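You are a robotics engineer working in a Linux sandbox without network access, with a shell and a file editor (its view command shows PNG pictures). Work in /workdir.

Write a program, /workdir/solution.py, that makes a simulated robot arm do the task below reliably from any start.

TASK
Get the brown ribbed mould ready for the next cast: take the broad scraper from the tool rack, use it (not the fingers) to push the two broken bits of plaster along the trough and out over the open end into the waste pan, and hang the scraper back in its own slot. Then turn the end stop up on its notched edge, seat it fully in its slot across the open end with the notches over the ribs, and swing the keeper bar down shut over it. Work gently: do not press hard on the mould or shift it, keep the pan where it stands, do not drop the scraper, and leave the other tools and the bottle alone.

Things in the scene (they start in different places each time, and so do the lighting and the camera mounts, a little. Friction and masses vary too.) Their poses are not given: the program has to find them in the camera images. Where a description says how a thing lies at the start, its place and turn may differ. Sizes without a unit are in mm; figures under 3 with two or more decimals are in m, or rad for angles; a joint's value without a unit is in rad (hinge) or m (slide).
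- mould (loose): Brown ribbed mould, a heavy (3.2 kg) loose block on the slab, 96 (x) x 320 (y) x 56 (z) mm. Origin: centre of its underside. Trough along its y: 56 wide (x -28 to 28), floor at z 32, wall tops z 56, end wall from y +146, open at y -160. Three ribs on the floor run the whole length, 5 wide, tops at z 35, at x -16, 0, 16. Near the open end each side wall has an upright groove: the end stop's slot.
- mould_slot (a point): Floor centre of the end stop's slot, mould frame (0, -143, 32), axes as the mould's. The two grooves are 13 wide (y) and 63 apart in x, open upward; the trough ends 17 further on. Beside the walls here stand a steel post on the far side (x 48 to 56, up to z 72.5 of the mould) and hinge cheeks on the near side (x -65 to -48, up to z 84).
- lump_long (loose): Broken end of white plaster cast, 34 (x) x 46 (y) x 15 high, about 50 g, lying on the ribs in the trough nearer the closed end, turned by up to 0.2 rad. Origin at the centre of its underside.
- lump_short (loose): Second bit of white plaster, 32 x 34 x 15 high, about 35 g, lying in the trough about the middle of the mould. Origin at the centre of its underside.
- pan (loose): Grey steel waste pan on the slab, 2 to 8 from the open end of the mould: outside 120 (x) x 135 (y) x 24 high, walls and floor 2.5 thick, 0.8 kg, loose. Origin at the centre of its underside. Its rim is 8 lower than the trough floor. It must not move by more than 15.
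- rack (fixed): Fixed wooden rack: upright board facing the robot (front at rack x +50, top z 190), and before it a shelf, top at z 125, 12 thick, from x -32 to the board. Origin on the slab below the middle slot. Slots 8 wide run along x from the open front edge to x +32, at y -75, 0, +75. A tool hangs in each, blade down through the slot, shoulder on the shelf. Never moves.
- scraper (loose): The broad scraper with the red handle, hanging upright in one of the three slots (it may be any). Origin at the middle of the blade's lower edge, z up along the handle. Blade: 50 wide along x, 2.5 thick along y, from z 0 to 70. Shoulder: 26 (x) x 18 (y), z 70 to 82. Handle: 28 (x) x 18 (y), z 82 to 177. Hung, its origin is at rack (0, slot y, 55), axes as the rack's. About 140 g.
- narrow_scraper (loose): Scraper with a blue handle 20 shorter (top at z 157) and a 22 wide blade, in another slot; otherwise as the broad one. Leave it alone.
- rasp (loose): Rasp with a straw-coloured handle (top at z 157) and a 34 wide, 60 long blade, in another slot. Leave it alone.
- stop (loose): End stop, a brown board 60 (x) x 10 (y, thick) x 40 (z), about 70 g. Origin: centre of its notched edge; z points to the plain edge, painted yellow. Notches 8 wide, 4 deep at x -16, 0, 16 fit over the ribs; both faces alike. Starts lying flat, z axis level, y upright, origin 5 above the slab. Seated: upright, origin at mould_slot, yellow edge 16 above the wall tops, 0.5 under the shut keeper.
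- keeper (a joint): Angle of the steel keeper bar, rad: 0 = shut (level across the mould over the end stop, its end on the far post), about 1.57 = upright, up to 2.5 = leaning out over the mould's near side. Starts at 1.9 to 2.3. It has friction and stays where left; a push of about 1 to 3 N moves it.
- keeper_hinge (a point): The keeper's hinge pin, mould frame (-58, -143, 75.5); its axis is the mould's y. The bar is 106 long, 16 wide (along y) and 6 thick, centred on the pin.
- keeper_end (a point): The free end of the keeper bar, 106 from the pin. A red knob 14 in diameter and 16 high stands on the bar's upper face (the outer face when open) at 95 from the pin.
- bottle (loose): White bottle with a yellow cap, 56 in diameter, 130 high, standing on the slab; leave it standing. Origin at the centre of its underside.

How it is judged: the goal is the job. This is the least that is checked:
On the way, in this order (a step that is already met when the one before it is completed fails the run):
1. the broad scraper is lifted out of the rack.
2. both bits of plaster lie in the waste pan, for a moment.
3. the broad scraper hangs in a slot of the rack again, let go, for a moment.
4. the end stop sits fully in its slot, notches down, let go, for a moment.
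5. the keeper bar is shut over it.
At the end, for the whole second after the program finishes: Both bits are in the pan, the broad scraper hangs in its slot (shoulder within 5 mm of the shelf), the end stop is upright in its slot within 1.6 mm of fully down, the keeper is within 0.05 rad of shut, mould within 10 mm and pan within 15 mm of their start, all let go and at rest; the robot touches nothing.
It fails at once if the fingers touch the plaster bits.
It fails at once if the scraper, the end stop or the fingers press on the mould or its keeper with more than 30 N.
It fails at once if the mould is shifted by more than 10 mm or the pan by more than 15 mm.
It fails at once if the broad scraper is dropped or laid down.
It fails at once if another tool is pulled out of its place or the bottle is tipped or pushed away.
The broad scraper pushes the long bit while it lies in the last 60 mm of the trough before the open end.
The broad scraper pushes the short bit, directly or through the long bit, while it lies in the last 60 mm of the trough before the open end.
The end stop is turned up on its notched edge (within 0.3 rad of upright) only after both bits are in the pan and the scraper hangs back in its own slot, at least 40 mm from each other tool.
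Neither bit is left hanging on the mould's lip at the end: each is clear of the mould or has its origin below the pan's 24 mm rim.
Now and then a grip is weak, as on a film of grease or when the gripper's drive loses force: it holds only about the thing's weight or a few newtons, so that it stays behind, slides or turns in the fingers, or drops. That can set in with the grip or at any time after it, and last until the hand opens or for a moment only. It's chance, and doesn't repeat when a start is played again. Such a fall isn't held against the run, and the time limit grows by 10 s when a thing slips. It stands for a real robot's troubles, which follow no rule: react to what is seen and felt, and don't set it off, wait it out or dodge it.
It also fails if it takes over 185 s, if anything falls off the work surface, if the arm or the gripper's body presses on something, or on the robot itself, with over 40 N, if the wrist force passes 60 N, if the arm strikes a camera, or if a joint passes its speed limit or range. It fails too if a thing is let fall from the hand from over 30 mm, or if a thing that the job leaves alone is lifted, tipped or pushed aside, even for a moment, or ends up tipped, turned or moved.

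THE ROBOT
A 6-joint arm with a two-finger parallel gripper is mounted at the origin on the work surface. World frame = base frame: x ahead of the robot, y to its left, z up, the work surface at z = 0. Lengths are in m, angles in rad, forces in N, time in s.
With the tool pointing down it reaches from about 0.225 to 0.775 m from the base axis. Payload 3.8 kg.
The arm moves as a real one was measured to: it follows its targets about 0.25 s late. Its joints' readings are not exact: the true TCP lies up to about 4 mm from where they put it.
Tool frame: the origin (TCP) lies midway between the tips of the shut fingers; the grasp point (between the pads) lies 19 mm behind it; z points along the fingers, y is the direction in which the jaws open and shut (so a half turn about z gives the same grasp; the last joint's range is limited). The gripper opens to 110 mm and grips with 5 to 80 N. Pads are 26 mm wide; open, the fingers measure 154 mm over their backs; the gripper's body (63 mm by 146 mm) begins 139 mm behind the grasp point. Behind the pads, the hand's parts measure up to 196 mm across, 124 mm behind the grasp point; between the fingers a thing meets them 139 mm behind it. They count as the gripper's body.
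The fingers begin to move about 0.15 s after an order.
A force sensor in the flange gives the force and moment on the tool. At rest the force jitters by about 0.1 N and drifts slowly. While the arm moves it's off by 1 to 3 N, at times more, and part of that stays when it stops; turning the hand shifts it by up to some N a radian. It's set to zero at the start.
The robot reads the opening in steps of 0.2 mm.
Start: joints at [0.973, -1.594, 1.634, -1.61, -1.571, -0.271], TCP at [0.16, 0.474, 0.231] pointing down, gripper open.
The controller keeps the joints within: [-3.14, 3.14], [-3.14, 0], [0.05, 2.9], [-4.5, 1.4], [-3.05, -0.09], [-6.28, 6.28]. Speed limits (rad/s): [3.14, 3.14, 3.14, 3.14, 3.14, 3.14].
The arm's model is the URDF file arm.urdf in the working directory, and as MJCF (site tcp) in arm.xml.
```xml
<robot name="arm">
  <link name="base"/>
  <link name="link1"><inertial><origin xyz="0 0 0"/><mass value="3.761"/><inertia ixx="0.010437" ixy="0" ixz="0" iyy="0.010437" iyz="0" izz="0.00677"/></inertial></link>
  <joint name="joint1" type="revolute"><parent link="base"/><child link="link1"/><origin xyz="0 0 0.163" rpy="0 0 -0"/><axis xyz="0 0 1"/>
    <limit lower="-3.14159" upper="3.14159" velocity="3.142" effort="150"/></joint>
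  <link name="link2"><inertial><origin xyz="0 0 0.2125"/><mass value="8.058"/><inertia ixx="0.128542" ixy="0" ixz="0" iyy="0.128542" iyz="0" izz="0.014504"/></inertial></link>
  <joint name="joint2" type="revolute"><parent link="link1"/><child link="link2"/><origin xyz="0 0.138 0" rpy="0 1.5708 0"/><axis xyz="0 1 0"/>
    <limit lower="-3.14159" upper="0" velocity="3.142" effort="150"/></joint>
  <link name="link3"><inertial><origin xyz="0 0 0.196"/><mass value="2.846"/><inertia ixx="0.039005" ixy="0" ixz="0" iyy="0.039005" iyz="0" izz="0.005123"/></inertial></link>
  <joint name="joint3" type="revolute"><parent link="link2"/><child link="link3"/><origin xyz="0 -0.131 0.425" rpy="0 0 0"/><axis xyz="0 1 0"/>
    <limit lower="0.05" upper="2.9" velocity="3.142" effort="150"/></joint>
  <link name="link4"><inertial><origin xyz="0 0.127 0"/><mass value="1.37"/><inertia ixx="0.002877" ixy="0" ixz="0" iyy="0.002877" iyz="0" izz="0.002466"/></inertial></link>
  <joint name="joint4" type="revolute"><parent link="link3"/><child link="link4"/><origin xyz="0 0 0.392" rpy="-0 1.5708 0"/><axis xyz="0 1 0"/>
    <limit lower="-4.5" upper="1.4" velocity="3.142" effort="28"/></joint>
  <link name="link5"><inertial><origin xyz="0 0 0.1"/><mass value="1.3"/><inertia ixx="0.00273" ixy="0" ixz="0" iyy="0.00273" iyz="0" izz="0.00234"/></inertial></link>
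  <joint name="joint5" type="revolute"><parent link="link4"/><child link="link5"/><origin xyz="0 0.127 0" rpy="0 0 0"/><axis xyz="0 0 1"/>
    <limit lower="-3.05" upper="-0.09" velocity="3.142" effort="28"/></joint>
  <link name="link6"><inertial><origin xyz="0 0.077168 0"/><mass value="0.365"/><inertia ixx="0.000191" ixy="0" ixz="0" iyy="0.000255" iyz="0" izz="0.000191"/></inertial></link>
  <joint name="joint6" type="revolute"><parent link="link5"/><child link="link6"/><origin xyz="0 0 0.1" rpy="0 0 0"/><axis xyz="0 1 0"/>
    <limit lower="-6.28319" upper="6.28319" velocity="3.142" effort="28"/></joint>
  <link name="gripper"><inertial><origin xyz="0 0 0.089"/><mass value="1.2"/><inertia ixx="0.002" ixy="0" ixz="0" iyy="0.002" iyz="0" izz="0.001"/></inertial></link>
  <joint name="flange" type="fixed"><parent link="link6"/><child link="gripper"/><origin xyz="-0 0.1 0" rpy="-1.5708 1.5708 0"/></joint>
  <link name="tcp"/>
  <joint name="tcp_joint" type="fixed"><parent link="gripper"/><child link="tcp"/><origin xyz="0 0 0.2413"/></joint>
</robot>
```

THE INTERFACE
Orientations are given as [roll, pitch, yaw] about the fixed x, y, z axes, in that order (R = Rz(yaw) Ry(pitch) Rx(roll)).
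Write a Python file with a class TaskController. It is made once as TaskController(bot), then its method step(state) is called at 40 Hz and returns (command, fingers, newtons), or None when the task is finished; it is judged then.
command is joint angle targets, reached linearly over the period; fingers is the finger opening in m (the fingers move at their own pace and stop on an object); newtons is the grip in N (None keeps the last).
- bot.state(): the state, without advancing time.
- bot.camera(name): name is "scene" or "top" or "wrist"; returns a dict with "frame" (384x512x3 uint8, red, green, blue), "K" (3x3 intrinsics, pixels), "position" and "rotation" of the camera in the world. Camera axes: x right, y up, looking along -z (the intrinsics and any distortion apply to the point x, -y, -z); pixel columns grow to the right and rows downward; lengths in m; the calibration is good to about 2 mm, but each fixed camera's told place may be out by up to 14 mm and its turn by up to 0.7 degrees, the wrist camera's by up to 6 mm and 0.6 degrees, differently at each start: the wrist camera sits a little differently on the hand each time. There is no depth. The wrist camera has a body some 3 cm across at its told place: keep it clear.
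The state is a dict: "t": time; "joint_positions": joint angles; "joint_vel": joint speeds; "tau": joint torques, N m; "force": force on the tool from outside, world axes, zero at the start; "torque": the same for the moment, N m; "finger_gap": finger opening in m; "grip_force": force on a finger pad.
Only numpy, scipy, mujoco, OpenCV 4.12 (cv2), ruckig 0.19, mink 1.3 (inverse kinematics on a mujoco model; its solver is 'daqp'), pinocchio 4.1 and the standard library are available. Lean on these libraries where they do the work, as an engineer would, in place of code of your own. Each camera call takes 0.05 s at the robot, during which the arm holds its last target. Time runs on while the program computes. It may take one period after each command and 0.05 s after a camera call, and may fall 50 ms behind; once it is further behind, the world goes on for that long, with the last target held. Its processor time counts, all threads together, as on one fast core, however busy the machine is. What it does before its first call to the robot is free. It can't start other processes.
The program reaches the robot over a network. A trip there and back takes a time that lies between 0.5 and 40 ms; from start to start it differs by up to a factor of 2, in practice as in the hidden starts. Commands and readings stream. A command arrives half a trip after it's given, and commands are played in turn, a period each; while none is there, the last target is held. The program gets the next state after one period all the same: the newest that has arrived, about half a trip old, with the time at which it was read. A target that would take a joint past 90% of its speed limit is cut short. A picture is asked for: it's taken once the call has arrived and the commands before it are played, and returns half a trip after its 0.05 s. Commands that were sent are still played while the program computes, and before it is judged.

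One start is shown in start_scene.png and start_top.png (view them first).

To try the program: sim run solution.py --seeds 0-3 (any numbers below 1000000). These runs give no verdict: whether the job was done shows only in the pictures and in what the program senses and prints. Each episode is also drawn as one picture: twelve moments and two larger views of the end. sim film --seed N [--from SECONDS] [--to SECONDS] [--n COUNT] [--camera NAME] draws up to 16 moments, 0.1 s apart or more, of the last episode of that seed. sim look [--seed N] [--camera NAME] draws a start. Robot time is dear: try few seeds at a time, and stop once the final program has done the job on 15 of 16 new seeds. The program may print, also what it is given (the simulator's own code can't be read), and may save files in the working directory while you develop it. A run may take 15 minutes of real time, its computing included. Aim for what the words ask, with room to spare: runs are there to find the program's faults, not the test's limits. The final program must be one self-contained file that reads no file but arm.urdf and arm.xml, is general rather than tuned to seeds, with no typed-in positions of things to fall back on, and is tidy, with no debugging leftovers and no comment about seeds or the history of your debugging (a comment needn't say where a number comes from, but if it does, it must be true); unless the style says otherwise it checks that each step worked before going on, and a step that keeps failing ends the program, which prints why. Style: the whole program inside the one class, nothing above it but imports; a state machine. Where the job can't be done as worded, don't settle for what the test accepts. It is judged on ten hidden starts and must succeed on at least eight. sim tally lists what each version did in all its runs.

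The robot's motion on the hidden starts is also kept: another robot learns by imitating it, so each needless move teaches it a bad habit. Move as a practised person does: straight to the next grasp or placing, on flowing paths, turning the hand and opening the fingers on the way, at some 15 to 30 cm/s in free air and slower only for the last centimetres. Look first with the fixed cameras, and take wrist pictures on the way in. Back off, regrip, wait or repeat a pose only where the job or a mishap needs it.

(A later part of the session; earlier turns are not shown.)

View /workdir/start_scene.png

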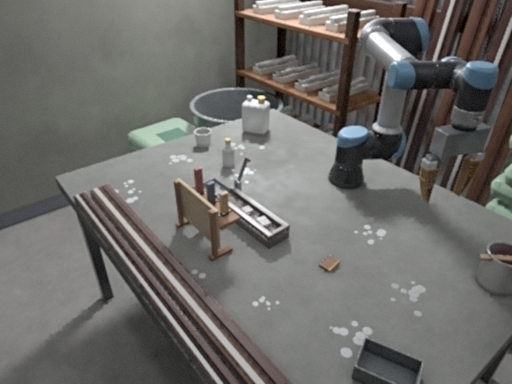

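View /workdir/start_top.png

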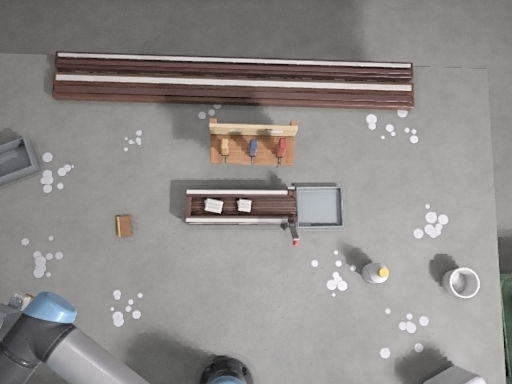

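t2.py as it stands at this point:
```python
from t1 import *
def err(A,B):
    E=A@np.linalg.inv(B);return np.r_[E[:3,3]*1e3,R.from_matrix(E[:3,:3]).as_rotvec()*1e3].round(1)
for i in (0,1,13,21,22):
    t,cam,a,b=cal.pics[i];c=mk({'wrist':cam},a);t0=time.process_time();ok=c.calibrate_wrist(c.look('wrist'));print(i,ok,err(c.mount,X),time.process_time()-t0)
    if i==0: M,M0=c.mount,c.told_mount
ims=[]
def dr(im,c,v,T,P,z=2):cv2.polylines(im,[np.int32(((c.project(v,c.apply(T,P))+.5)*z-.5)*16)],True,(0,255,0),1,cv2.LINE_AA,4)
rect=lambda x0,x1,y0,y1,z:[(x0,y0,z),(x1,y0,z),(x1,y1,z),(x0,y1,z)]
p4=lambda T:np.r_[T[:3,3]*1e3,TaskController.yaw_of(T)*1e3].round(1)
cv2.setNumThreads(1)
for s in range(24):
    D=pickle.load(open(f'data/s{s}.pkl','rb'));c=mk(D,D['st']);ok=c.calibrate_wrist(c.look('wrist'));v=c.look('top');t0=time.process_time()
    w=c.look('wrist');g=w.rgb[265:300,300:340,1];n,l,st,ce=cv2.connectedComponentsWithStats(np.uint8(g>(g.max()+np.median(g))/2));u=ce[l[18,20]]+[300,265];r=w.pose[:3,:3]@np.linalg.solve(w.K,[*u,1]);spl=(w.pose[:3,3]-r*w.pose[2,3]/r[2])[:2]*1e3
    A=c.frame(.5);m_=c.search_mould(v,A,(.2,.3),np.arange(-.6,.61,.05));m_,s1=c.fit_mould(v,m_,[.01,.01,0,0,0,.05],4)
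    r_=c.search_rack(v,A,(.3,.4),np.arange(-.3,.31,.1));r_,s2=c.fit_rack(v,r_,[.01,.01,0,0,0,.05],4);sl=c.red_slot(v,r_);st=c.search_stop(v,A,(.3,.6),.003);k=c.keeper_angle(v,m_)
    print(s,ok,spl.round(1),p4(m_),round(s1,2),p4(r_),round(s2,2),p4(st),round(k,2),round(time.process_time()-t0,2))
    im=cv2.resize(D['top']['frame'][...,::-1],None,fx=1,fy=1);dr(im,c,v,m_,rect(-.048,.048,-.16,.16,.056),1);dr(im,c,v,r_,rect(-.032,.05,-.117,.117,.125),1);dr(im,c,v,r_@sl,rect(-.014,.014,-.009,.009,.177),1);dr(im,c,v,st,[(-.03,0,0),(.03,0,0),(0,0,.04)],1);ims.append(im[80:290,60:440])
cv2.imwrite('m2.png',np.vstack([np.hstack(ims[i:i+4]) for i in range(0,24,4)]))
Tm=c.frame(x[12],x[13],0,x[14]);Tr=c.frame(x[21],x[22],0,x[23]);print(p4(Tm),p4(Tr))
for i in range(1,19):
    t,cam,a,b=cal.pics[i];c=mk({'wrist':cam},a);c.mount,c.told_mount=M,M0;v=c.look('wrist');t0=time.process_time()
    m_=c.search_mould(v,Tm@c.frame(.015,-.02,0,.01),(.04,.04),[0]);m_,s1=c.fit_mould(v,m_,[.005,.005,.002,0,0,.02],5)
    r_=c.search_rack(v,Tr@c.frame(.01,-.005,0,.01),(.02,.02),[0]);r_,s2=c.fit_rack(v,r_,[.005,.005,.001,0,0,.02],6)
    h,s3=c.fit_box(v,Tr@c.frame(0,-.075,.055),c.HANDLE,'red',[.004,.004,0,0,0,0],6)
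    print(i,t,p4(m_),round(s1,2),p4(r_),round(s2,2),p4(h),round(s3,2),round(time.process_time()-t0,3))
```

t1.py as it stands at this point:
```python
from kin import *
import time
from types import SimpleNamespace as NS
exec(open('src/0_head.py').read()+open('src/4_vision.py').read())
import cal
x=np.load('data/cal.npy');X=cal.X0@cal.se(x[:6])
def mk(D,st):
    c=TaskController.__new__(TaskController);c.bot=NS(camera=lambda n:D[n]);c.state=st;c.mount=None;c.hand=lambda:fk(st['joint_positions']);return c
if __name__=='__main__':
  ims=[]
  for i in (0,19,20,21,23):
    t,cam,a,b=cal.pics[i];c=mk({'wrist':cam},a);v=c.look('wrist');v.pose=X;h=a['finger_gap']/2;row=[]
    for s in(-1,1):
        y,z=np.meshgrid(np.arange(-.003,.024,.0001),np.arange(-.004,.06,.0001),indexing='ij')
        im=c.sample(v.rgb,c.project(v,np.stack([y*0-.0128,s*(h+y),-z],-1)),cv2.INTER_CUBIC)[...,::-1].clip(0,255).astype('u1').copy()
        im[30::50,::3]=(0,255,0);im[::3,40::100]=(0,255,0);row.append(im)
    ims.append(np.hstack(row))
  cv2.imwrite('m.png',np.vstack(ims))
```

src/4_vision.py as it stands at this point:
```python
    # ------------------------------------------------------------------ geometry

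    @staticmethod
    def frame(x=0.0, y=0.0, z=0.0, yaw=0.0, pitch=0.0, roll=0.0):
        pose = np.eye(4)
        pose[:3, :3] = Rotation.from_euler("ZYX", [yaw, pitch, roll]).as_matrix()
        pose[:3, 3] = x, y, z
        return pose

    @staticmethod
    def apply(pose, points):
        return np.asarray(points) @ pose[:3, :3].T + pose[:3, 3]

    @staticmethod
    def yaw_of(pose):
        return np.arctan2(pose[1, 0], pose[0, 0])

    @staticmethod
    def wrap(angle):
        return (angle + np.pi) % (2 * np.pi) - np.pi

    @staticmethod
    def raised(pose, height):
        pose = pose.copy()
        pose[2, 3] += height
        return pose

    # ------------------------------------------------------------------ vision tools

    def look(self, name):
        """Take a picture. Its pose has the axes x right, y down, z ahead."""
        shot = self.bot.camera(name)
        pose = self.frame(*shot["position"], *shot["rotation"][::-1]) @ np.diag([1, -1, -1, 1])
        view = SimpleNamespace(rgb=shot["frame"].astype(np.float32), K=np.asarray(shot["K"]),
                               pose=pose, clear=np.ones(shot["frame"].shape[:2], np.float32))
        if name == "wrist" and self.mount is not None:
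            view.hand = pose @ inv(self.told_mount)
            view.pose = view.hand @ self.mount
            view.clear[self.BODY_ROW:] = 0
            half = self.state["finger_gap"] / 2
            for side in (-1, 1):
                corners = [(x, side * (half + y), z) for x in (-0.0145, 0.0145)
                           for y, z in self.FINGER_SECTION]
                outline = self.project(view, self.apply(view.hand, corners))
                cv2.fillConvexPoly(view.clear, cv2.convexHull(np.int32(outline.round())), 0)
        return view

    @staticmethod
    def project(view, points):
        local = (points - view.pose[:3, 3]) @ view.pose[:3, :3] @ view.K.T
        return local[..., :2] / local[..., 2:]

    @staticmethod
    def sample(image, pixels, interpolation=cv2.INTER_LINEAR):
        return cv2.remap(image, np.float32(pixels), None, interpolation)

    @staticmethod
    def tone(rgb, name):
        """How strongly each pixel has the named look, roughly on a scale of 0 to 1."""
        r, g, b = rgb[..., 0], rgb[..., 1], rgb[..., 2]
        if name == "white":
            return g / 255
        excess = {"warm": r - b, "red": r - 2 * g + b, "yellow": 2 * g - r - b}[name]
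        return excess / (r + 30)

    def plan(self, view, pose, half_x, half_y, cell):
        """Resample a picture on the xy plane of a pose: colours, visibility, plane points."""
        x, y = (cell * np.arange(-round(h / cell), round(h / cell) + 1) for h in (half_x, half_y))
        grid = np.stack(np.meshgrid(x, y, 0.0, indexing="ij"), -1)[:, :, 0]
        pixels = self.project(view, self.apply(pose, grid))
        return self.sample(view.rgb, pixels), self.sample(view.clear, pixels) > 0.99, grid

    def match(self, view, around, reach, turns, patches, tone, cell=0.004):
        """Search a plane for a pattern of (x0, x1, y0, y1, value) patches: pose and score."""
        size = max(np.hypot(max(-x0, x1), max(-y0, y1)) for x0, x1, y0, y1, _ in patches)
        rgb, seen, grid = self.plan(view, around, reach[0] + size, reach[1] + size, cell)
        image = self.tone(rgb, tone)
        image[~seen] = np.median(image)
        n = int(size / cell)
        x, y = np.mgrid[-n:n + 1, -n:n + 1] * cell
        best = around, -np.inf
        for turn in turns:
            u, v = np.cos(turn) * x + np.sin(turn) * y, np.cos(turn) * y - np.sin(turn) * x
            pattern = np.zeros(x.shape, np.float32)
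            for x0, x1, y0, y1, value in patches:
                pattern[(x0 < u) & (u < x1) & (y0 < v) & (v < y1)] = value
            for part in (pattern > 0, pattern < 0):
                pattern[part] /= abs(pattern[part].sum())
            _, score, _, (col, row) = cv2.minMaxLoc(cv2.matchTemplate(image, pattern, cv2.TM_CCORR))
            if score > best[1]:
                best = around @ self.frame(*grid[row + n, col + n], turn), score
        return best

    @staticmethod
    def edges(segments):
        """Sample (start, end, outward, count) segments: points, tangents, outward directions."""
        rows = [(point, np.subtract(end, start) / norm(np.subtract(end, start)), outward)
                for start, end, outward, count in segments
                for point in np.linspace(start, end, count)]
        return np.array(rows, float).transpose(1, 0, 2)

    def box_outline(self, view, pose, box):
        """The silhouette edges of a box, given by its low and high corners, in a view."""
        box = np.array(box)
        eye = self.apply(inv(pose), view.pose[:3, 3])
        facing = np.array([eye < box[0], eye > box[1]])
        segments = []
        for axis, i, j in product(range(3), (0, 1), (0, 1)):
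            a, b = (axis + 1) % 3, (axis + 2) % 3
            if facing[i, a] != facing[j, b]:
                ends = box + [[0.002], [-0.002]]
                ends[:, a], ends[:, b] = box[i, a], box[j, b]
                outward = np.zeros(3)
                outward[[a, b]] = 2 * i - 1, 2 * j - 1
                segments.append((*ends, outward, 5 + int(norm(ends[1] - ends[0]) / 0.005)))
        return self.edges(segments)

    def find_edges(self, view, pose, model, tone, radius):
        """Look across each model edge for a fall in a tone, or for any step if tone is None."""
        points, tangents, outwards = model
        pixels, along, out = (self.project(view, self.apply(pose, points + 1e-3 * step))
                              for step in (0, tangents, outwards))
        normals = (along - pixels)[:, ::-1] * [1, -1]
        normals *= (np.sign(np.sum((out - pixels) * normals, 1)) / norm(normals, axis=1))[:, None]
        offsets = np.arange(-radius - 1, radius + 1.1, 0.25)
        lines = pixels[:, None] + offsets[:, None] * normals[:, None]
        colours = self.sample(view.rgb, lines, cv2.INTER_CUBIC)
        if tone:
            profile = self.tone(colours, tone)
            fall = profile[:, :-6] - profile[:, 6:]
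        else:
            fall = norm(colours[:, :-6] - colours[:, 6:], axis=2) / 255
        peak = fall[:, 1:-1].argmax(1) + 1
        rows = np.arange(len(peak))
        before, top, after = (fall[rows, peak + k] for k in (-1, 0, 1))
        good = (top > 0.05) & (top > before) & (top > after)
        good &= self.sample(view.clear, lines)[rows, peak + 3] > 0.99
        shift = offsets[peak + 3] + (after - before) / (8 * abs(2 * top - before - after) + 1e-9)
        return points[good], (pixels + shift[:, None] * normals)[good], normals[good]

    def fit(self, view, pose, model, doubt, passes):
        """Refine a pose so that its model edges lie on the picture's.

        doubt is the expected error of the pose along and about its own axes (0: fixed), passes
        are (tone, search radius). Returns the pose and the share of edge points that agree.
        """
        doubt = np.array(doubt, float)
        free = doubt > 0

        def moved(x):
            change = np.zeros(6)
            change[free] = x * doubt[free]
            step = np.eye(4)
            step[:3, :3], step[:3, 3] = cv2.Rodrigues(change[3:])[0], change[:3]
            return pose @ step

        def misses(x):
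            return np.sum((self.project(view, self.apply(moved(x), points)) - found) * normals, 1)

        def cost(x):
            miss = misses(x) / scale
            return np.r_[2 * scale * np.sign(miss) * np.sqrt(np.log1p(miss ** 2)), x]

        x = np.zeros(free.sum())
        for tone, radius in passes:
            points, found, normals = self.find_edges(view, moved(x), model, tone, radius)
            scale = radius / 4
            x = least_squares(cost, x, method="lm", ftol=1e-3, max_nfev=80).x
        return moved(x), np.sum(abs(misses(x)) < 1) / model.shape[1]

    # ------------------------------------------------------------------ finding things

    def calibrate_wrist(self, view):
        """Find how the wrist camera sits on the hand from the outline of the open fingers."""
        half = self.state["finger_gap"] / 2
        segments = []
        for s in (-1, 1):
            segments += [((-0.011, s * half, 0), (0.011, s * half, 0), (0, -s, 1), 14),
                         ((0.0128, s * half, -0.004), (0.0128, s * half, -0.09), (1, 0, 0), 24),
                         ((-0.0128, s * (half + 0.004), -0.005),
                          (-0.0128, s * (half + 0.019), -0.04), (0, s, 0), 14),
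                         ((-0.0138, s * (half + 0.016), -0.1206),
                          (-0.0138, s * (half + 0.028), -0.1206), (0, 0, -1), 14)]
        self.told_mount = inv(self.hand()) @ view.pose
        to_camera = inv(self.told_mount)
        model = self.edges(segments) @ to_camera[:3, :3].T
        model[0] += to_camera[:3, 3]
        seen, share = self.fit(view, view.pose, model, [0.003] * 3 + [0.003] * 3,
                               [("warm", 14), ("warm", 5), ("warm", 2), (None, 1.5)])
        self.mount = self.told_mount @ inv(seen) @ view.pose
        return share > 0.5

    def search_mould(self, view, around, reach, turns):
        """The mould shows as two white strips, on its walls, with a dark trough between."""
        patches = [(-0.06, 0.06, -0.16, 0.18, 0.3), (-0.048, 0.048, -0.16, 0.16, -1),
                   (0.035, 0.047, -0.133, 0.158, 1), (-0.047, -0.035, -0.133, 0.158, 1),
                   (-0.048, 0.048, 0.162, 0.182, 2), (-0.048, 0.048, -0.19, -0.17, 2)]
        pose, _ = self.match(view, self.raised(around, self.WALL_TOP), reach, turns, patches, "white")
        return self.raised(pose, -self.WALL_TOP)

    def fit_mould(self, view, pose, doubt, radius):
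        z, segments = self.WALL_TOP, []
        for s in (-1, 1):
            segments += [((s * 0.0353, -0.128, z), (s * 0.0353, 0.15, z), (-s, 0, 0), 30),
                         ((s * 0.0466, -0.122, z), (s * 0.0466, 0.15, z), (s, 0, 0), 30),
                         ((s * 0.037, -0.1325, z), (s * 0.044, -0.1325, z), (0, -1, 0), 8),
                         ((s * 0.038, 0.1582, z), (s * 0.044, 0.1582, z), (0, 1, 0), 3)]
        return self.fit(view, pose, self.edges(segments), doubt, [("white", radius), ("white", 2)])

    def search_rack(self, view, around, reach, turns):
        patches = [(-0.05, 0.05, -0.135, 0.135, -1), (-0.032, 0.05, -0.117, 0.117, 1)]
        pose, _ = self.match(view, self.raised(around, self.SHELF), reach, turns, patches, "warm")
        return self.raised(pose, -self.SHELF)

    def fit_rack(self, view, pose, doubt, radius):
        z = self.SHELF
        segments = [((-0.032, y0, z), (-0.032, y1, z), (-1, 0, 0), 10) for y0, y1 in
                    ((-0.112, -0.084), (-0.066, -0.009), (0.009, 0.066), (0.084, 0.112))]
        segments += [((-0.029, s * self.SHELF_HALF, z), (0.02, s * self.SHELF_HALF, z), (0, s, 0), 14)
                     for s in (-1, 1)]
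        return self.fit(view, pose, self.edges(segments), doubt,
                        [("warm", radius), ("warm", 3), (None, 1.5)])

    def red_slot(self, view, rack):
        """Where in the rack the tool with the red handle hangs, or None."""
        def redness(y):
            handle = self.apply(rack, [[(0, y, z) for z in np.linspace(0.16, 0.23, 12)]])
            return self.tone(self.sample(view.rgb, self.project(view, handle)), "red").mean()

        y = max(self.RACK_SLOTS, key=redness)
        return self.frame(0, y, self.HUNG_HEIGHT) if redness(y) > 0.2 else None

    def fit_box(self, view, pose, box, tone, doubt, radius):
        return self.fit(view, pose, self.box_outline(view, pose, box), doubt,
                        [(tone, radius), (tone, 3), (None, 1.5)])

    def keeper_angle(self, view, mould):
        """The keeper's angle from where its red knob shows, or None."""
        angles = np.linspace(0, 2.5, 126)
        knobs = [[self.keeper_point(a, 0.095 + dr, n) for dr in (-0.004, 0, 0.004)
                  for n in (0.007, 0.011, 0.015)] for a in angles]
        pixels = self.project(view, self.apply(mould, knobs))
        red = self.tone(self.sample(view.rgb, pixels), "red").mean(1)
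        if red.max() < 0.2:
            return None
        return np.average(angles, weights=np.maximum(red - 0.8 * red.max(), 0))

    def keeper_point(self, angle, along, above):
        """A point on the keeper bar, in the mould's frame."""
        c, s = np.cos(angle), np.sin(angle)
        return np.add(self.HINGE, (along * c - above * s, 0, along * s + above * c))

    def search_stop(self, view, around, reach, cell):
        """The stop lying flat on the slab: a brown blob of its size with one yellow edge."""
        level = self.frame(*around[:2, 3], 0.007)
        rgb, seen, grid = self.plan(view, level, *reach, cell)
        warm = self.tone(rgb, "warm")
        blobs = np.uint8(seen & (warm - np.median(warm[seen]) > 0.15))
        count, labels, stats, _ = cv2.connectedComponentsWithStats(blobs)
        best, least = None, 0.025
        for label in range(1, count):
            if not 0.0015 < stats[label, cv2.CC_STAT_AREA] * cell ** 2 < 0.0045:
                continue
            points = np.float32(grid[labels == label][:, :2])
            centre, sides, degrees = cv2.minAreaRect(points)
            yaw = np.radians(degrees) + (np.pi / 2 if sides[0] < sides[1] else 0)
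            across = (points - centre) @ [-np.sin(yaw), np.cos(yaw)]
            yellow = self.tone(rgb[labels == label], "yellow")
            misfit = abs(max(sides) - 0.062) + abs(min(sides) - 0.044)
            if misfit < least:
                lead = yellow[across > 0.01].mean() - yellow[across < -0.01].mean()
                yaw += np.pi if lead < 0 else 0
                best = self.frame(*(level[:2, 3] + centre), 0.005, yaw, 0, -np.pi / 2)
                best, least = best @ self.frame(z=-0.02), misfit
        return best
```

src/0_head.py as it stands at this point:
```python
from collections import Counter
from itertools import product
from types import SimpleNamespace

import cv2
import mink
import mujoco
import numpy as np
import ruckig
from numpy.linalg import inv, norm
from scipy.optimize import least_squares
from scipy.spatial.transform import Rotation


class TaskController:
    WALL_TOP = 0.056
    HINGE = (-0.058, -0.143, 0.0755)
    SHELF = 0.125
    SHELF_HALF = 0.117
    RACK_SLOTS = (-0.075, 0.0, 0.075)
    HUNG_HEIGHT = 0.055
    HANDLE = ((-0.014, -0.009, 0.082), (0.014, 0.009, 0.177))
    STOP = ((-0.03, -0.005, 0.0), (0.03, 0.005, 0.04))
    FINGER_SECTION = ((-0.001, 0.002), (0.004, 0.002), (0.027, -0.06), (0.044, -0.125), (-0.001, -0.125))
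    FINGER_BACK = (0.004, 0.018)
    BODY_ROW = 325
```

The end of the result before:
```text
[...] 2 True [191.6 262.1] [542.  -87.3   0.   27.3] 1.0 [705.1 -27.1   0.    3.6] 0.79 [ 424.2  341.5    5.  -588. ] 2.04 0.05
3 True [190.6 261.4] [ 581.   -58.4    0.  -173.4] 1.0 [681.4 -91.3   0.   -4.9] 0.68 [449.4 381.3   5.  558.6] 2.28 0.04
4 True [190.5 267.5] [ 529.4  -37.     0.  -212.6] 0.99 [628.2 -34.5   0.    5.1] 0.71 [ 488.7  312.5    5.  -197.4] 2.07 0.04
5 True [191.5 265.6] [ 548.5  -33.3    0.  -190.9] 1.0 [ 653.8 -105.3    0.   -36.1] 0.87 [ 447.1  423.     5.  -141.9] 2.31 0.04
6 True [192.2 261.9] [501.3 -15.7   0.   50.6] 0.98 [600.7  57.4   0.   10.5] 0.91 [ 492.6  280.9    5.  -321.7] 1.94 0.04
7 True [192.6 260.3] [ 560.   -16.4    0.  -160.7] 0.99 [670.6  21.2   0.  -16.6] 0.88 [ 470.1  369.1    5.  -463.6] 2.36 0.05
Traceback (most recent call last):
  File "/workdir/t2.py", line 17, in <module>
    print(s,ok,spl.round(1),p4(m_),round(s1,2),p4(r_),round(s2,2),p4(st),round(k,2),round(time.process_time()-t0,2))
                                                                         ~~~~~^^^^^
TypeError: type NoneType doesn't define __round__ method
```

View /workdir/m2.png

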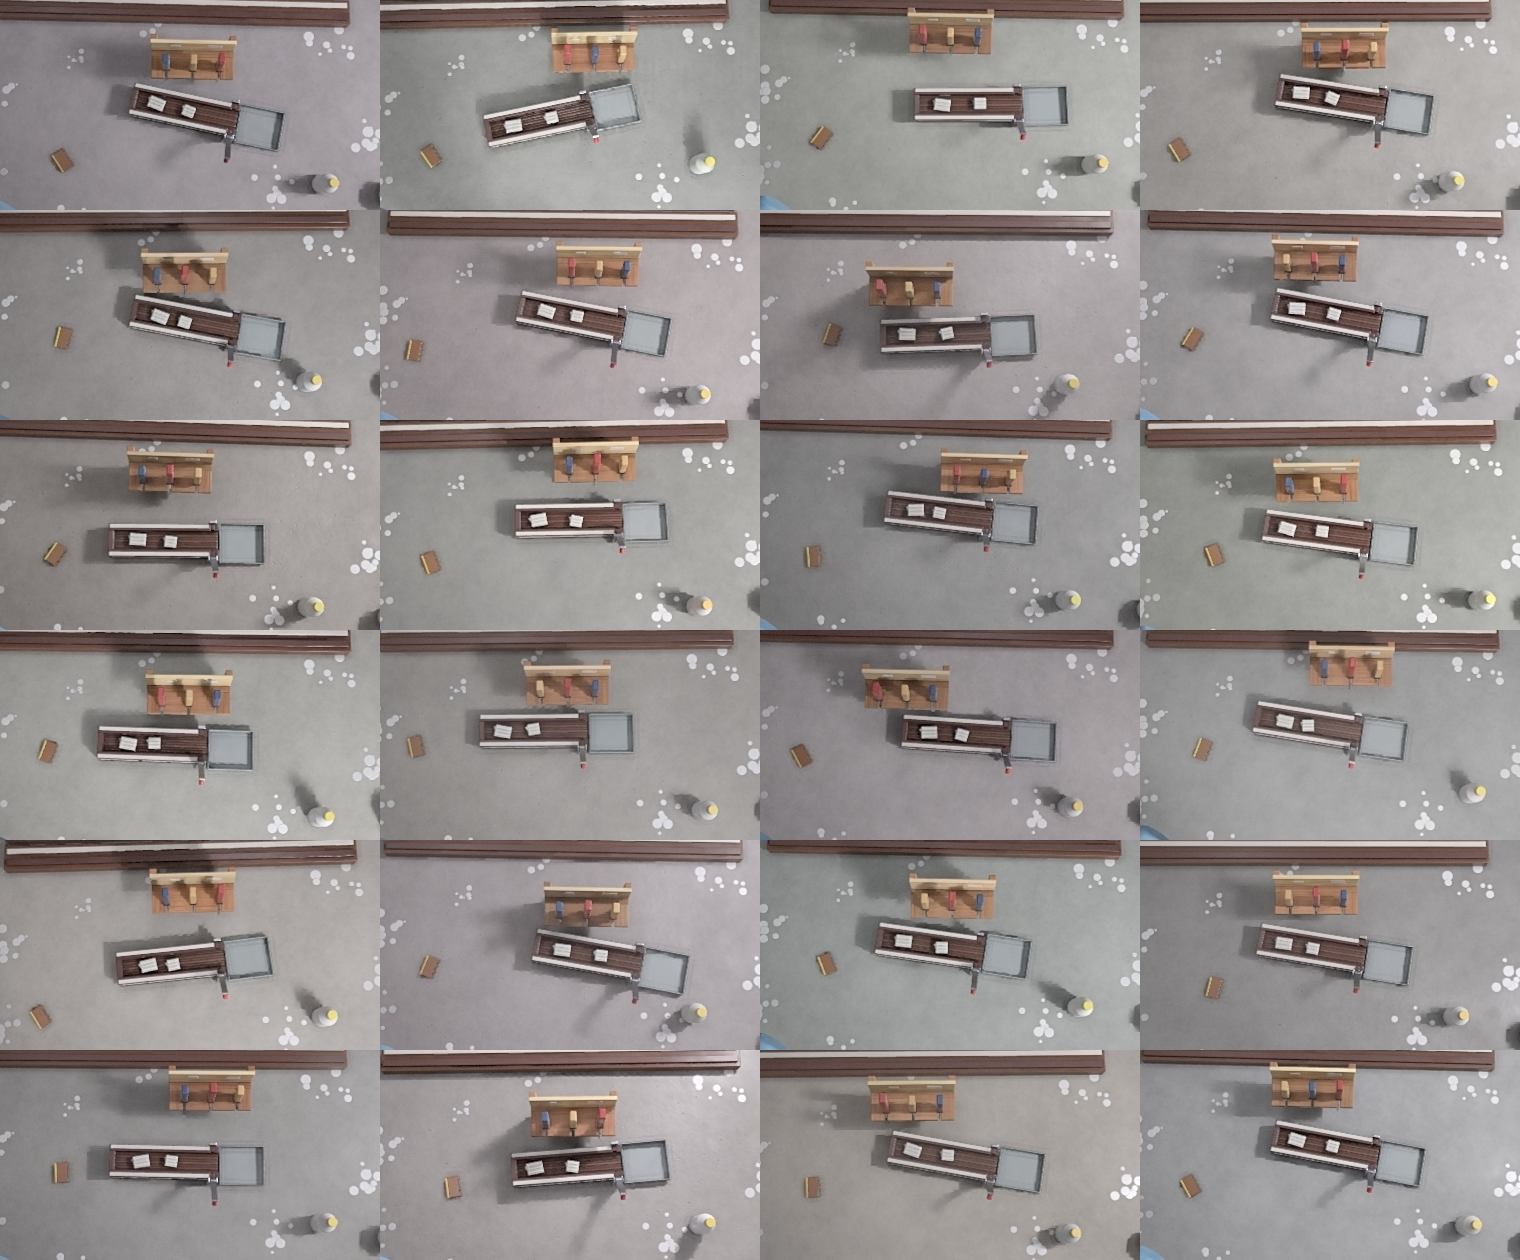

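```bash
cd /workdir; cat > t3.py <<'E'
from t1 import *
np.set_printoptions(precision=2,linewidth=200)
for tone in('warm',None):
 print(tone)
 for i in (0,1,2,3,7,10,13,14,19,20,21,22):
    t,cam,a,b=cal.pics[i];c=mk({'wrist':cam},a);v=c.look('wrist');v.pose=X;half=a['finger_gap']/2;row=[]
    for s in(-1,1):
      for seg in [((-0.011, s * half, 0), (0.011, s * half, 0), (0, -s, 1), 14),
                         ((0.0128, s * half, -0.004), (0.0128, s * half, -0.03), (1, -s, 0), 24),((0.0128, s * half, -0.06), (0.0128, s * half, -0.09), (1, -s, 0), 24),
                         ((-0.0128, s * (half + 0.004), -0.005),(-0.0128, s * (half + 0.019), -0.04), (0, s, 0), 14),
                         ((-0.0138, s * (half + 0.016), -0.1206),(-0.0138, s * (half + 0.028), -0.1206), (0, 0, -1), 14)]:
        P,f,n=c.find_edges(v,np.eye(4),c.edges([seg]),tone,3);row.append(np.median(((f-c.project(v,P))*n).sum(1)) if len(P) else np.nan)
    print(i,np.array(row))
ims=[]
for s in range(8):
    f=pickle.load(open(f'data/s{s}.pkl','rb'))['wrist']['frame'][...,::-1]
    ims.append(cv2.resize(np.hstack([f[200:270,160:200],f[200:270,330:370]]),None,fx=5,fy=5,interpolation=cv2.INTER_NEAREST))
cv2.imwrite('m.png',np.vstack([np.hstack(ims[:4]),np.hstack(ims[4:])]))
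E
python t3.py
```

View /workdir/m.png

```text
warm
0 [-0.33  0.17  0.06 -2.67  2.75 -0.23 -1.8  -2.33 -0.24 -2.58]
1 [-0.35  0.16  0.03 -2.    2.76 -0.09 -1.86 -2.37 -0.41 -2.55]
2 [-0.17 -0.07 -0.03 -2.15  2.72  1.11 -1.79 -2.36 -0.59 -2.58]
3 [ 2.36  0.24 -0.24 -2.31  2.74  1.16 -2.   -2.36 -0.59 -2.57]
7 [-0.16  0.21 -0.09 -2.26  2.71 -0.67 -1.69 -2.33 -0.43 -2.56]
10 [-0.58 -0.1  -0.16 -2.24  2.71 -0.81 -1.83 -2.34 -0.66 -2.53]
13 [-0.42 -0.04 -0.11 -2.23  2.73 -0.71 -1.79 -2.38 -0.71 -2.55]
14 [-1.65   nan   nan -1.51  1.02 -0.48 -1.28 -1.82 -1.95 -0.93]
19 [  nan   nan   nan -1.68  1.06 -0.18 -1.04 -1.45 -1.92 -0.88]
20 [-1.28   nan   nan -1.63  1.05 -0.49 -0.93 -1.76 -1.08 -0.94]
21 [-0.2   0.12 -0.   -2.26  2.41 -0.54 -1.   -1.67 -0.79 -1.49]
22 [-0.16 -0.09  0.03 -2.28  2.41 -0.43 -0.55 -1.94 -0.74 -1.49]
None
0 [-0.13  0.47  0.46 -1.51  2.82 -0.46 -0.01 -0.21  0.7  -2.41]
1 [-0.11  0.31  0.27 -1.66  2.84 -0.32 -0.11 -0.38 -0.14 -2.39]
2 [-0.12  1.26  0.21 -0.91  2.81 -0.04 -0.17 -0.43 -0.43 -2.41]
3 [ 0.55  1.17  2.16 -1.7   2.82 -0.13 -0.14 -0.56 -0.36 -2.37]
7 [ 0.01  0.81  0.14 -0.47  2.82 -0.38 -1.77 -2.35 -0.19 -2.45]
10 [-0.33  0.18  0.17 -1.35  2.79 -0.04 -0.16 -2.34 -0.43 -2.41]
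13 [-0.16  0.25  0.31 -1.3   2.79 -0.41 -1.93 -2.36  1.68 -2.47]
14 [-1.1   0.68  0.94 -0.27  1.12 -1.35 -1.95 -1.79 -1.66 -0.84]
19 [-2.5   1.26  0.82 -0.42  1.15 -2.28 -0.5  -0.78 -1.66 -0.81]
20 [ 0.23  2.14  1.27 -1.5   1.17 -2.18 -0.77 -0.41 -1.92 -0.8 ]
21 [ 0.02  0.05  1.77 -2.15  2.5  -0.17 -0.75 -1.58 -0.54 -1.39]
22 [-0.03  1.49  1.8  -2.17  2.49 -0.17  0.27 -0.13 -0.5  -1.4 ]
```

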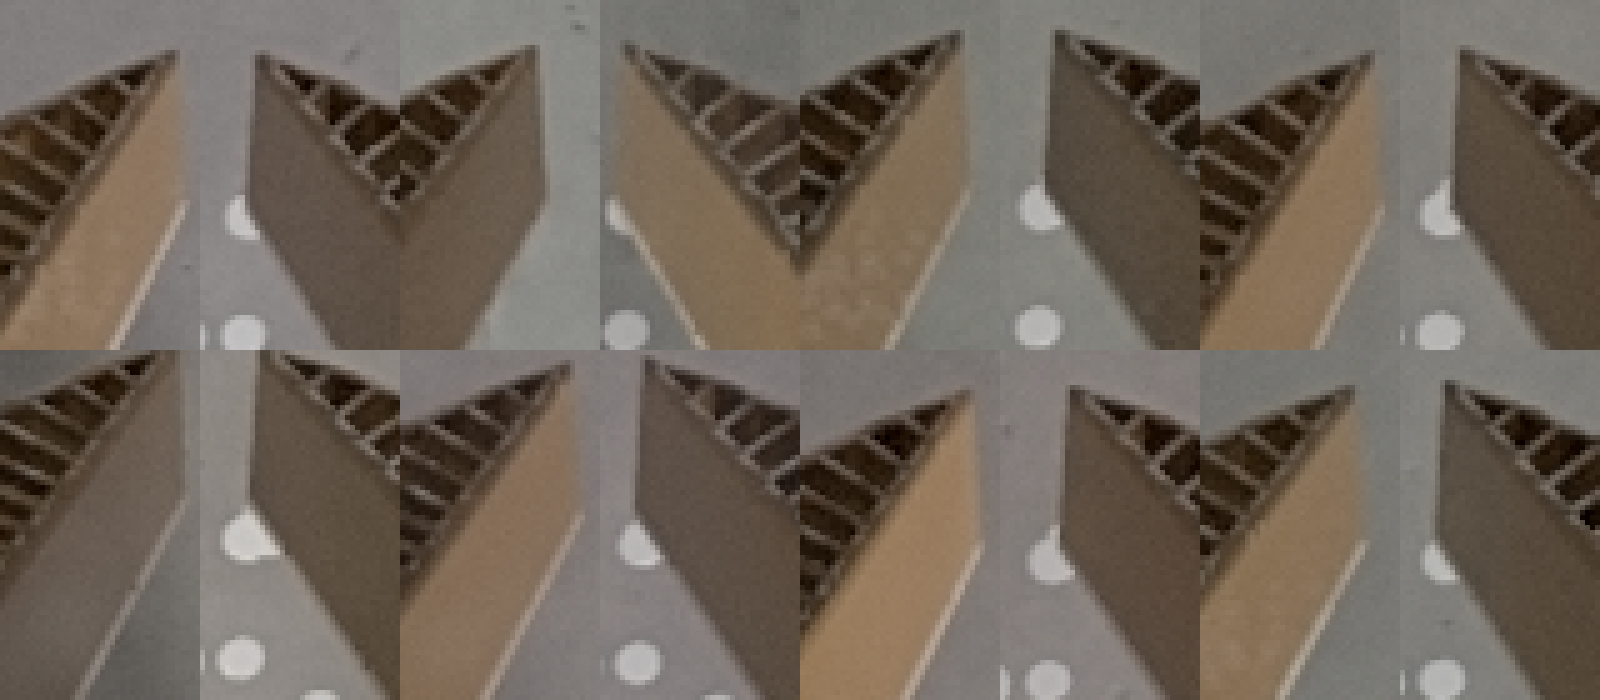

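```bash
cd /workdir; sed -i 's/;X=cal.X0@cal.se(x\[:6\])/;X=cal.se([0,0,0,0,0,-.0145])@cal.X0@cal.se(x[:6])/' t1.py
python - <<'E'
s=open('t3.py').read()
s=s.replace("((0.0128, s * half, -0.004), (0.0128, s * half, -0.03), (1, -s, 0), 24)","((-0.011, s * (half+.0115), -0.1206), (-0.004, s * (half+.0115), -0.1206), (0, s, 0), 14)")
open('t3.py','w').write(s)
E
python t3.py
```

```text
warm
0 [-0.34   nan -1.11 -1.42  0.11 -0.22  3.1  -1.33 -1.41  0.02]
1 [-0.3    nan -1.05 -1.05  0.14  0.02  2.97 -1.46 -1.6   0.04]
2 [-0.58   nan -1.17 -1.05  0.07  1.03   nan -1.42 -1.71  0.02]
3 [ 2.29   nan -1.3  -1.2   0.11  0.98  2.12 -1.39 -1.72  0.02]
7 [-0.27  3.07 -1.22 -1.17  0.07 -0.62   nan -1.29 -1.53  0.05]
10 [-0.42   nan -1.22 -1.19  0.01 -0.66  1.95 -1.36 -1.68  0.08]
13 [-0.41   nan -1.22 -1.14  0.1  -0.51  2.7  -1.4  -1.72  0.07]
14 [-1.63  2.06   nan -1.56 -0.04 -0.74  1.63 -1.76 -1.92  0.15]
19 [  nan  2.35   nan -1.65 -0.04  0.02  1.96 -1.09 -1.89  0.18]
20 [-1.27  1.9    nan -1.7  -0.02 -1.22  1.55 -1.51 -1.29  0.16]
21 [-0.25   nan -0.84 -1.5   0.22 -0.41  2.02 -1.13 -1.46  0.52]
22 [-0.3   3.11 -0.81 -1.5   0.19 -0.34  2.24 -1.24 -1.39  0.49]
None
0 [-0.11 -0.08 -0.55 -0.66  0.15 -0.52  2.01  0.77 -0.4   0.22]
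1 [ 0.16 -1.42 -0.82 -0.72  0.21 -0.19 -1.1   0.59 -1.3   0.2 ]
2 [-0.23 -0.95 -0.82 -0.08  0.17  0.01 -0.35  0.56 -1.47  0.19]
3 [ 0.41 -0.68  1.08 -0.46  0.2  -0.1   0.65  0.47 -1.48  0.22]
7 [-0.16 -2.25 -0.93  0.44  0.16 -0.32  1.27 -1.34 -1.12  0.21]
10 [-0.29  0.28 -0.9  -0.36  0.13 -0.14  1.01 -1.35 -1.1   0.2 ]
13 [-0.23  1.27  0.96 -0.22  0.19 -0.14 -0.4  -1.35  0.69  0.18]
14 [-1.08  2.28  0.53  0.1   0.04 -0.8   1.81 -1.51 -1.75  0.25]
19 [-2.18  1.94  0.41  0.17  0.02 -2.43  2.26 -0.4  -1.99  0.26]
20 [ 0.23  2.22  0.88 -1.25  0.08 -2.32  1.85 -0.14 -2.2   0.27]
21 [-0.13  2.35  1.   -1.34  0.31 -0.2   2.43 -0.85 -1.52  0.62]
22 [-0.08  1.08  0.97 -1.31  0.31 -0.19  1.84  0.57 -1.24  0.63]
```

```bash
cd /workdir; python - <<'E'
s=open('src/4_vision.py').read()
a=s.index("            segments += [((-0.011, s * half");b=s.index("        self.told_mount = inv")
s=s[:a]+"""            segments += [((x0, s * (half + y0), z0), (x1, s * (half + y1), z1), (0, s * out_y, out_z), 14)
                         for (x0, y0, z0), (x1, y1, z1), (out_y, out_z) in self.FINGER_EDGES]
"""+s[b:]
s=s.replace('("warm", 2), (None, 1.5)])\n        self.mount','("warm", 2)])\n        self.mount').replace("[0.003] * 3 + [0.003] * 3","[0.005] * 6")
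open('src/4_vision.py','w').write(s)
s=open('src/0_head.py').read()
s=s.replace("    FINGER_BACK = (0.004, 0.018)\n","""    FINGER_EDGES = (((-0.011, 0.00025, 0), (0.011, 0.00025, 0), (-1, 0)),
                    ((0.0128, 0.0007, -0.006), (0.0128, 0.0007, -0.09), (-1, 0)),
                    ((-0.0117, 0.004, -0.005), (-0.0117, 0.019, -0.04), (1, 0)),
                    ((-0.0138, 0.016, -0.1206), (-0.0138, 0.028, -0.1206), (0, -1)),
                    ((-0.011, 0.0128, -0.1206), (-0.006, 0.0128, -0.1206), (1, 0)))
""")
open('src/0_head.py','w').write(s)
s=open('t2.py').read()
s=s.replace("round(k,2)","k and round(k,2)").replace("print(s,ok,spl","print(s,ok,err(np.linalg.inv(c.told_mount)@c.mount,np.eye(4)),spl")
open('t2.py','w').write(s)
E
OMP_NUM_THREADS=1 python t2.py
```

View /workdir/m2.png

```text
0 True [ -0.4  -0.2   0.5  -2.2 -33.1   2.9] 0.01354123500000004
1 True [  0.    0.6   1.4  -9.7 -19.9 -15.4] 0.010076693999999997
13 True [ -0.3  -0.1   0.8   0.5 -33.5   2.4] 0.008788244
21 True [  0.   -0.    0.5  -3.3 -40.  -19.6] 0.010756894000000017
22 True [  0.8  -0.    0.5  -3.1 -34.7 -20.2] 0.011405914000000017
0 True [-0.8  3.6 -2.9 33.5 -4.3 -4.5] [193.4 277. ] [ 555.4  -33.9    0.  -195.4] 0.99 [660.5 -51.6   0.    2.3] 0.84 [411.5 316.5   5.  588. ] 2.36 0.05
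1 True [ 3.2  5.5  0.  35.7  2.6  3.5] [193.7 277. ] [504.1  65.8   0.  186.8] 0.97 [659.9 -96.3   0.   18.6] 0.74 [419.5 380.3   5.  588. ] 1.97 0.04
2 True [-1.4  7.5  2.  35.7  4.6  1.8] [193.7 276.5] [542.  -87.3   0.   27.3] 1.0 [705.1 -27.1   0.    3.6] 0.79 [ 424.2  341.5    5.  -588. ] 2.04 0.05
3 True [-2.8  4.7 -0.3 37.6  4.7  5.4] [193.5 278. ] [ 581.   -58.4    0.  -173.4] 1.0 [681.4 -91.3   0.   -4.9] 0.68 [449.4 381.3   5.  558.6] 2.28 0.04
4 True [-2.3  6.1 -0.6  5.5  1.2 -4.3] [191.8 267.9] [ 529.4  -37.     0.  -212.6] 0.99 [628.2 -34.5   0.    5.1] 0.71 [ 488.7  312.5    5.  -197.4] 2.07 0.04
5 True [-0.4  3.8 -3.8  6.   0.3  5.7] [191.7 266.4] [ 548.5  -33.3    0.  -190.9] 1.0 [ 653.8 -105.3    0.   -36.1] 0.87 [ 447.1  423.     5.  -141.9] 2.31 0.04
6 True [  1.7   5.3   1.4  30.5 -15.3   9. ] [188.5 276. ] [501.3 -15.7   0.   50.6] 0.98 [600.7  57.4   0.   10.5] 0.91 [ 492.6  280.9    5.  -321.7] 1.94 0.04
7 True [ 1.9  7.9  0.8 39.8 -3.5  4.8] [193.9 277.4] [ 560.   -16.4    0.  -160.7] 0.99 [670.6  21.2   0.  -16.6] 0.88 [ 470.1  369.1    5.  -463.6] 2.36 0.04
8 True [ 1.5  6.1  0.3 34.8 -1.8 -6.7] [194.4 276.6] [509.2  -5.6   0.   18.5] 0.92 [667.9  -0.6   0.  -26.9] 0.68 [ 455.3  322.4    5.  -558.6] None 0.04
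9 True [-2.5  6.1  1.1 25.5 -2.4  0.3] [193.4 276.2] [590.2 -41.2   0.  -10.9] 1.0 [ 713.  -118.9    0.    -0.3] 0.96 [485.3 365.9   5.  380.5] 2.05 0.04
10 True [  3.    2.2  -3.6  20.2  -0.9 -12.3] [193.5 274.5] [568.1 -17.6   0.  -95. ] 1.0 [ 645.7 -138.1    0.    23.4] 0.72 [433.7 341.8   5.   99.7] 1.97 0.04
11 True [-0.7  3.9 -4.1 35.  -9.5 -2.8] [193.4 277.2] [ 522.     8.6    0.  -141.8] 1.0 [627.3   9.8   0.   -1.6] 0.59 [468.2 308.1   5.  404.9] 2.2 0.04
12 True [-0.4  8.5  3.5 34.9  3.5 -1.5] [192.  273.2] [528.   67.5   0.  -33.7] 0.99 [632.4 -36.    0.   14.3] 0.9 [ 507.9  367.6    5.  -278.3] 2.13 0.04
13 True [  0.9   2.2   1.2  14.4 -15.9  20.7] [187.4 272.5] [577.6  74.8   0.   -2.8] 1.0 [667.2 -26.4   0.  -10.4] 0.81 [545.1 422.7   5.  245. ] 2.17 0.04
14 True [-2.1 -1.8  1.2  1.9  2.4  1.1] [190.4 267.2] [536.  -58.8   0.  -40.3] 1.0 [622.2  87.5   0.    2.7] 0.87 [473.4 390.3   5.  558.6] 2.02 0.05
15 True [ 1.7  7.   1.9 32.9 14.1 -2.4] [195.5 271.9] [ 572.4   45.3    0.  -144.7] 1.0 [703.  -78.1   0.    0.7] 0.63 [ 494.4  350.8    5.  -321.8] 2.08 0.04
16 True [ 1.1  3.8  1.3 33.5 -4.4 -2.6] [192.5 276.1] [506.7  15.6   0.   78.9] 0.99 [670.2 -52.7   0.   -3.4] 0.93 [371.5 398.3   5.  588. ] 2.22 0.04
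17 True [ 1.1  9.4  4.2 31.5 -4.4 -6.9] [193.4 276.8] [ 505.6  -67.2    0.  -161.2] 1.0 [604.4 -56.2   0.  -21.9] 0.76 [ 458.7  390.7    5.  -321.8] 2.15 0.05
18 False [  3.6   6.5  -1.4  47.  -18.1   0.8] [189.8 281.8] [ 532.6   36.9    0.  -123.7] 1.0 [631.  -24.4   0.   -6.9] 0.94 [485.5 336.    5.  418.2] 2.23 0.04
19 True [ 2.5  5.2 -0.9 26.7  0.5 -5.4] [193.3 277.1] [ 564.5   12.2    0.  -157.5] 1.0 [678.8  -1.    0.  -11.4] 0.93 [ 444.9  289.4    5.  -179.9] 2.1 0.04
20 True [-1.3  7.9  2.  38.9  3.8  2.7] [193.9 276.6] [520.9   4.2   0.  -17.2] 1.0 [ 690.2 -126.4    0.   -12.9] 0.99 [491.  299.5   5.   -0. ] 2.28 0.04
21 True [-0.6  5.7 -2.9 30.  -2.9  4.8] [194.2 277.4] [518.8 -24.9   0.   61.9] 1.0 [618.8 -44.4   0.   -8.3] 0.82 [469.1 301.6   5.  197.4] 2.11 0.04
22 True [ 1.2  8.2  1.3 29.1 -9.6  0.2] [193.  276.1] [ 577.3  -32.8    0.  -199.3] 1.0 [699.5  54.2   0.  -40.4] 0.72 [497.  347.5   5.   -0. ] 2.02 0.04
23 True [-0.2  5.3  3.2 37.6 -5.6 -3.6] [192.9 277.1] [ 564.8  -40.9    0.  -176.7] 1.0 [694.9   1.5   0.  -31.5] 0.93 [454.6 354.7   5.  588. ] 2.15 0.05
[ 541.   -32.3    0.  -187.4] [649.4 -51.3   0.    5.5]
1 a [ 553.5  -18.5   -2.8 -174.7] 0.66 [657.6 -47.4  -0.   17.1] 0.78 [ 657.4 -125.7   55.     5.5] 0.38 0.02
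2 a [ 554.2  -10.5   -8.8 -171.6] 0.58 [655.9 -52.4  -1.8  29.3] 0.46 [ 657.4 -122.1   55.     5.5] 0.64 0.02
3 a [ 552.   -18.2   -8.1 -168.5] 0.56 [656.5 -52.4  -2.7  24.5] 0.46 [ 656.3 -121.2   55.     5.5] 0.36 0.018
4 mv [ 550.3  -22.    -9.3 -171.3] 0.56 [656.5 -52.4  -2.6  28. ] 0.46 [ 655.4 -121.6   55.     5.5] 0.36 0.018
5 mv [ 546.3  -36.6   -6.9 -172.8] 0.65 [654.  -51.9  -1.6  17.7] 0.72 [ 649.8 -122.4   55.     5.5] 0.49 0.02
6 mv [ 548.7  -21.7   -3.6 -174.6] 0.72 [653.1 -50.6   0.3  18.1] 0.72 [ 650.5 -124.6   55.     5.5] 0.41 0.018
7 a [ 548.1  -25.6   -2.7 -174.8] 0.76 [653.4 -50.3   0.9  16.1] 0.63 [ 650.7 -124.9   55.     5.5] 0.41 0.018
8 mv [ 548.1  -25.6   -2.6 -174.7] 0.77 [653.3 -50.6   0.9  16. ] 0.78 [ 650.6 -125.    55.     5.5] 0.53 0.017
9 mv [ 545.8  -34.6   -2.  -174.7] 0.91 [652.6 -60.   -0.7  18.3] 0.56 [ 649.4 -125.4   55.     5.5] 0.33 0.023
10 a [ 545.4  -33.4   -2.2 -174.6] 0.94 [652.1 -50.7  -1.   15.9] 0.85 [ 649.5 -125.1   55.     5.5] 0.5 0.02
11 mv [ 545.3  -33.5   -1.9 -174.7] 0.94 [651.6 -50.3   0.5  22. ] 0.75 [ 649.1 -125.3   55.     5.5] 0.38 0.018
12 mv [ 544.3  -34.2   -2.6 -174.3] 0.91 [650.7 -50.4   0.9  24.8] 0.66 [ 648.6 -126.9   55.     5.5] 0.51 0.02
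13 a [ 542.8  -36.4   -4.1 -174.2] 0.75 [651.2 -80.3   0.   18.2] 0.34 [ 651.1 -125.    55.     5.5] 0.29 0.018
14 b [ 535.7  -55.9   -4.  -173.7] 0.53 [647.7 -79.6   0.   16.8] 0.22 [ 650.1 -124.1   55.     5.5] 0.22 0.019
15 b [ 541.6  -34.    -2.5 -174.3] 0.74 [635.2 -65.6   0.1 -77.9] 0.28 [ 648.7 -124.9   55.     5.5] 0.32 0.02
16 b [ 540.7  -40.7   -0.  -179.8] 0.31 [646.1 -54.7  -0.1  27.6] 0.46 [ 648.9 -128.3   55.     5.5] 0.55 0.021
17 b [ 541.2  -20.3    1.9 -179.5] 0.82 [645.8 -44.3  -1.3  10.2] 0.82 [ 646.7 -120.9   55.     5.5] 0.45 0.018
18 b [ 547.5  -33.8    3.9 -177. ] 0.85 [649.7 -50.7   1.6  19.9] 0.84 [ 655.5 -123.8   55.     5.5] 0.51 0.02
```

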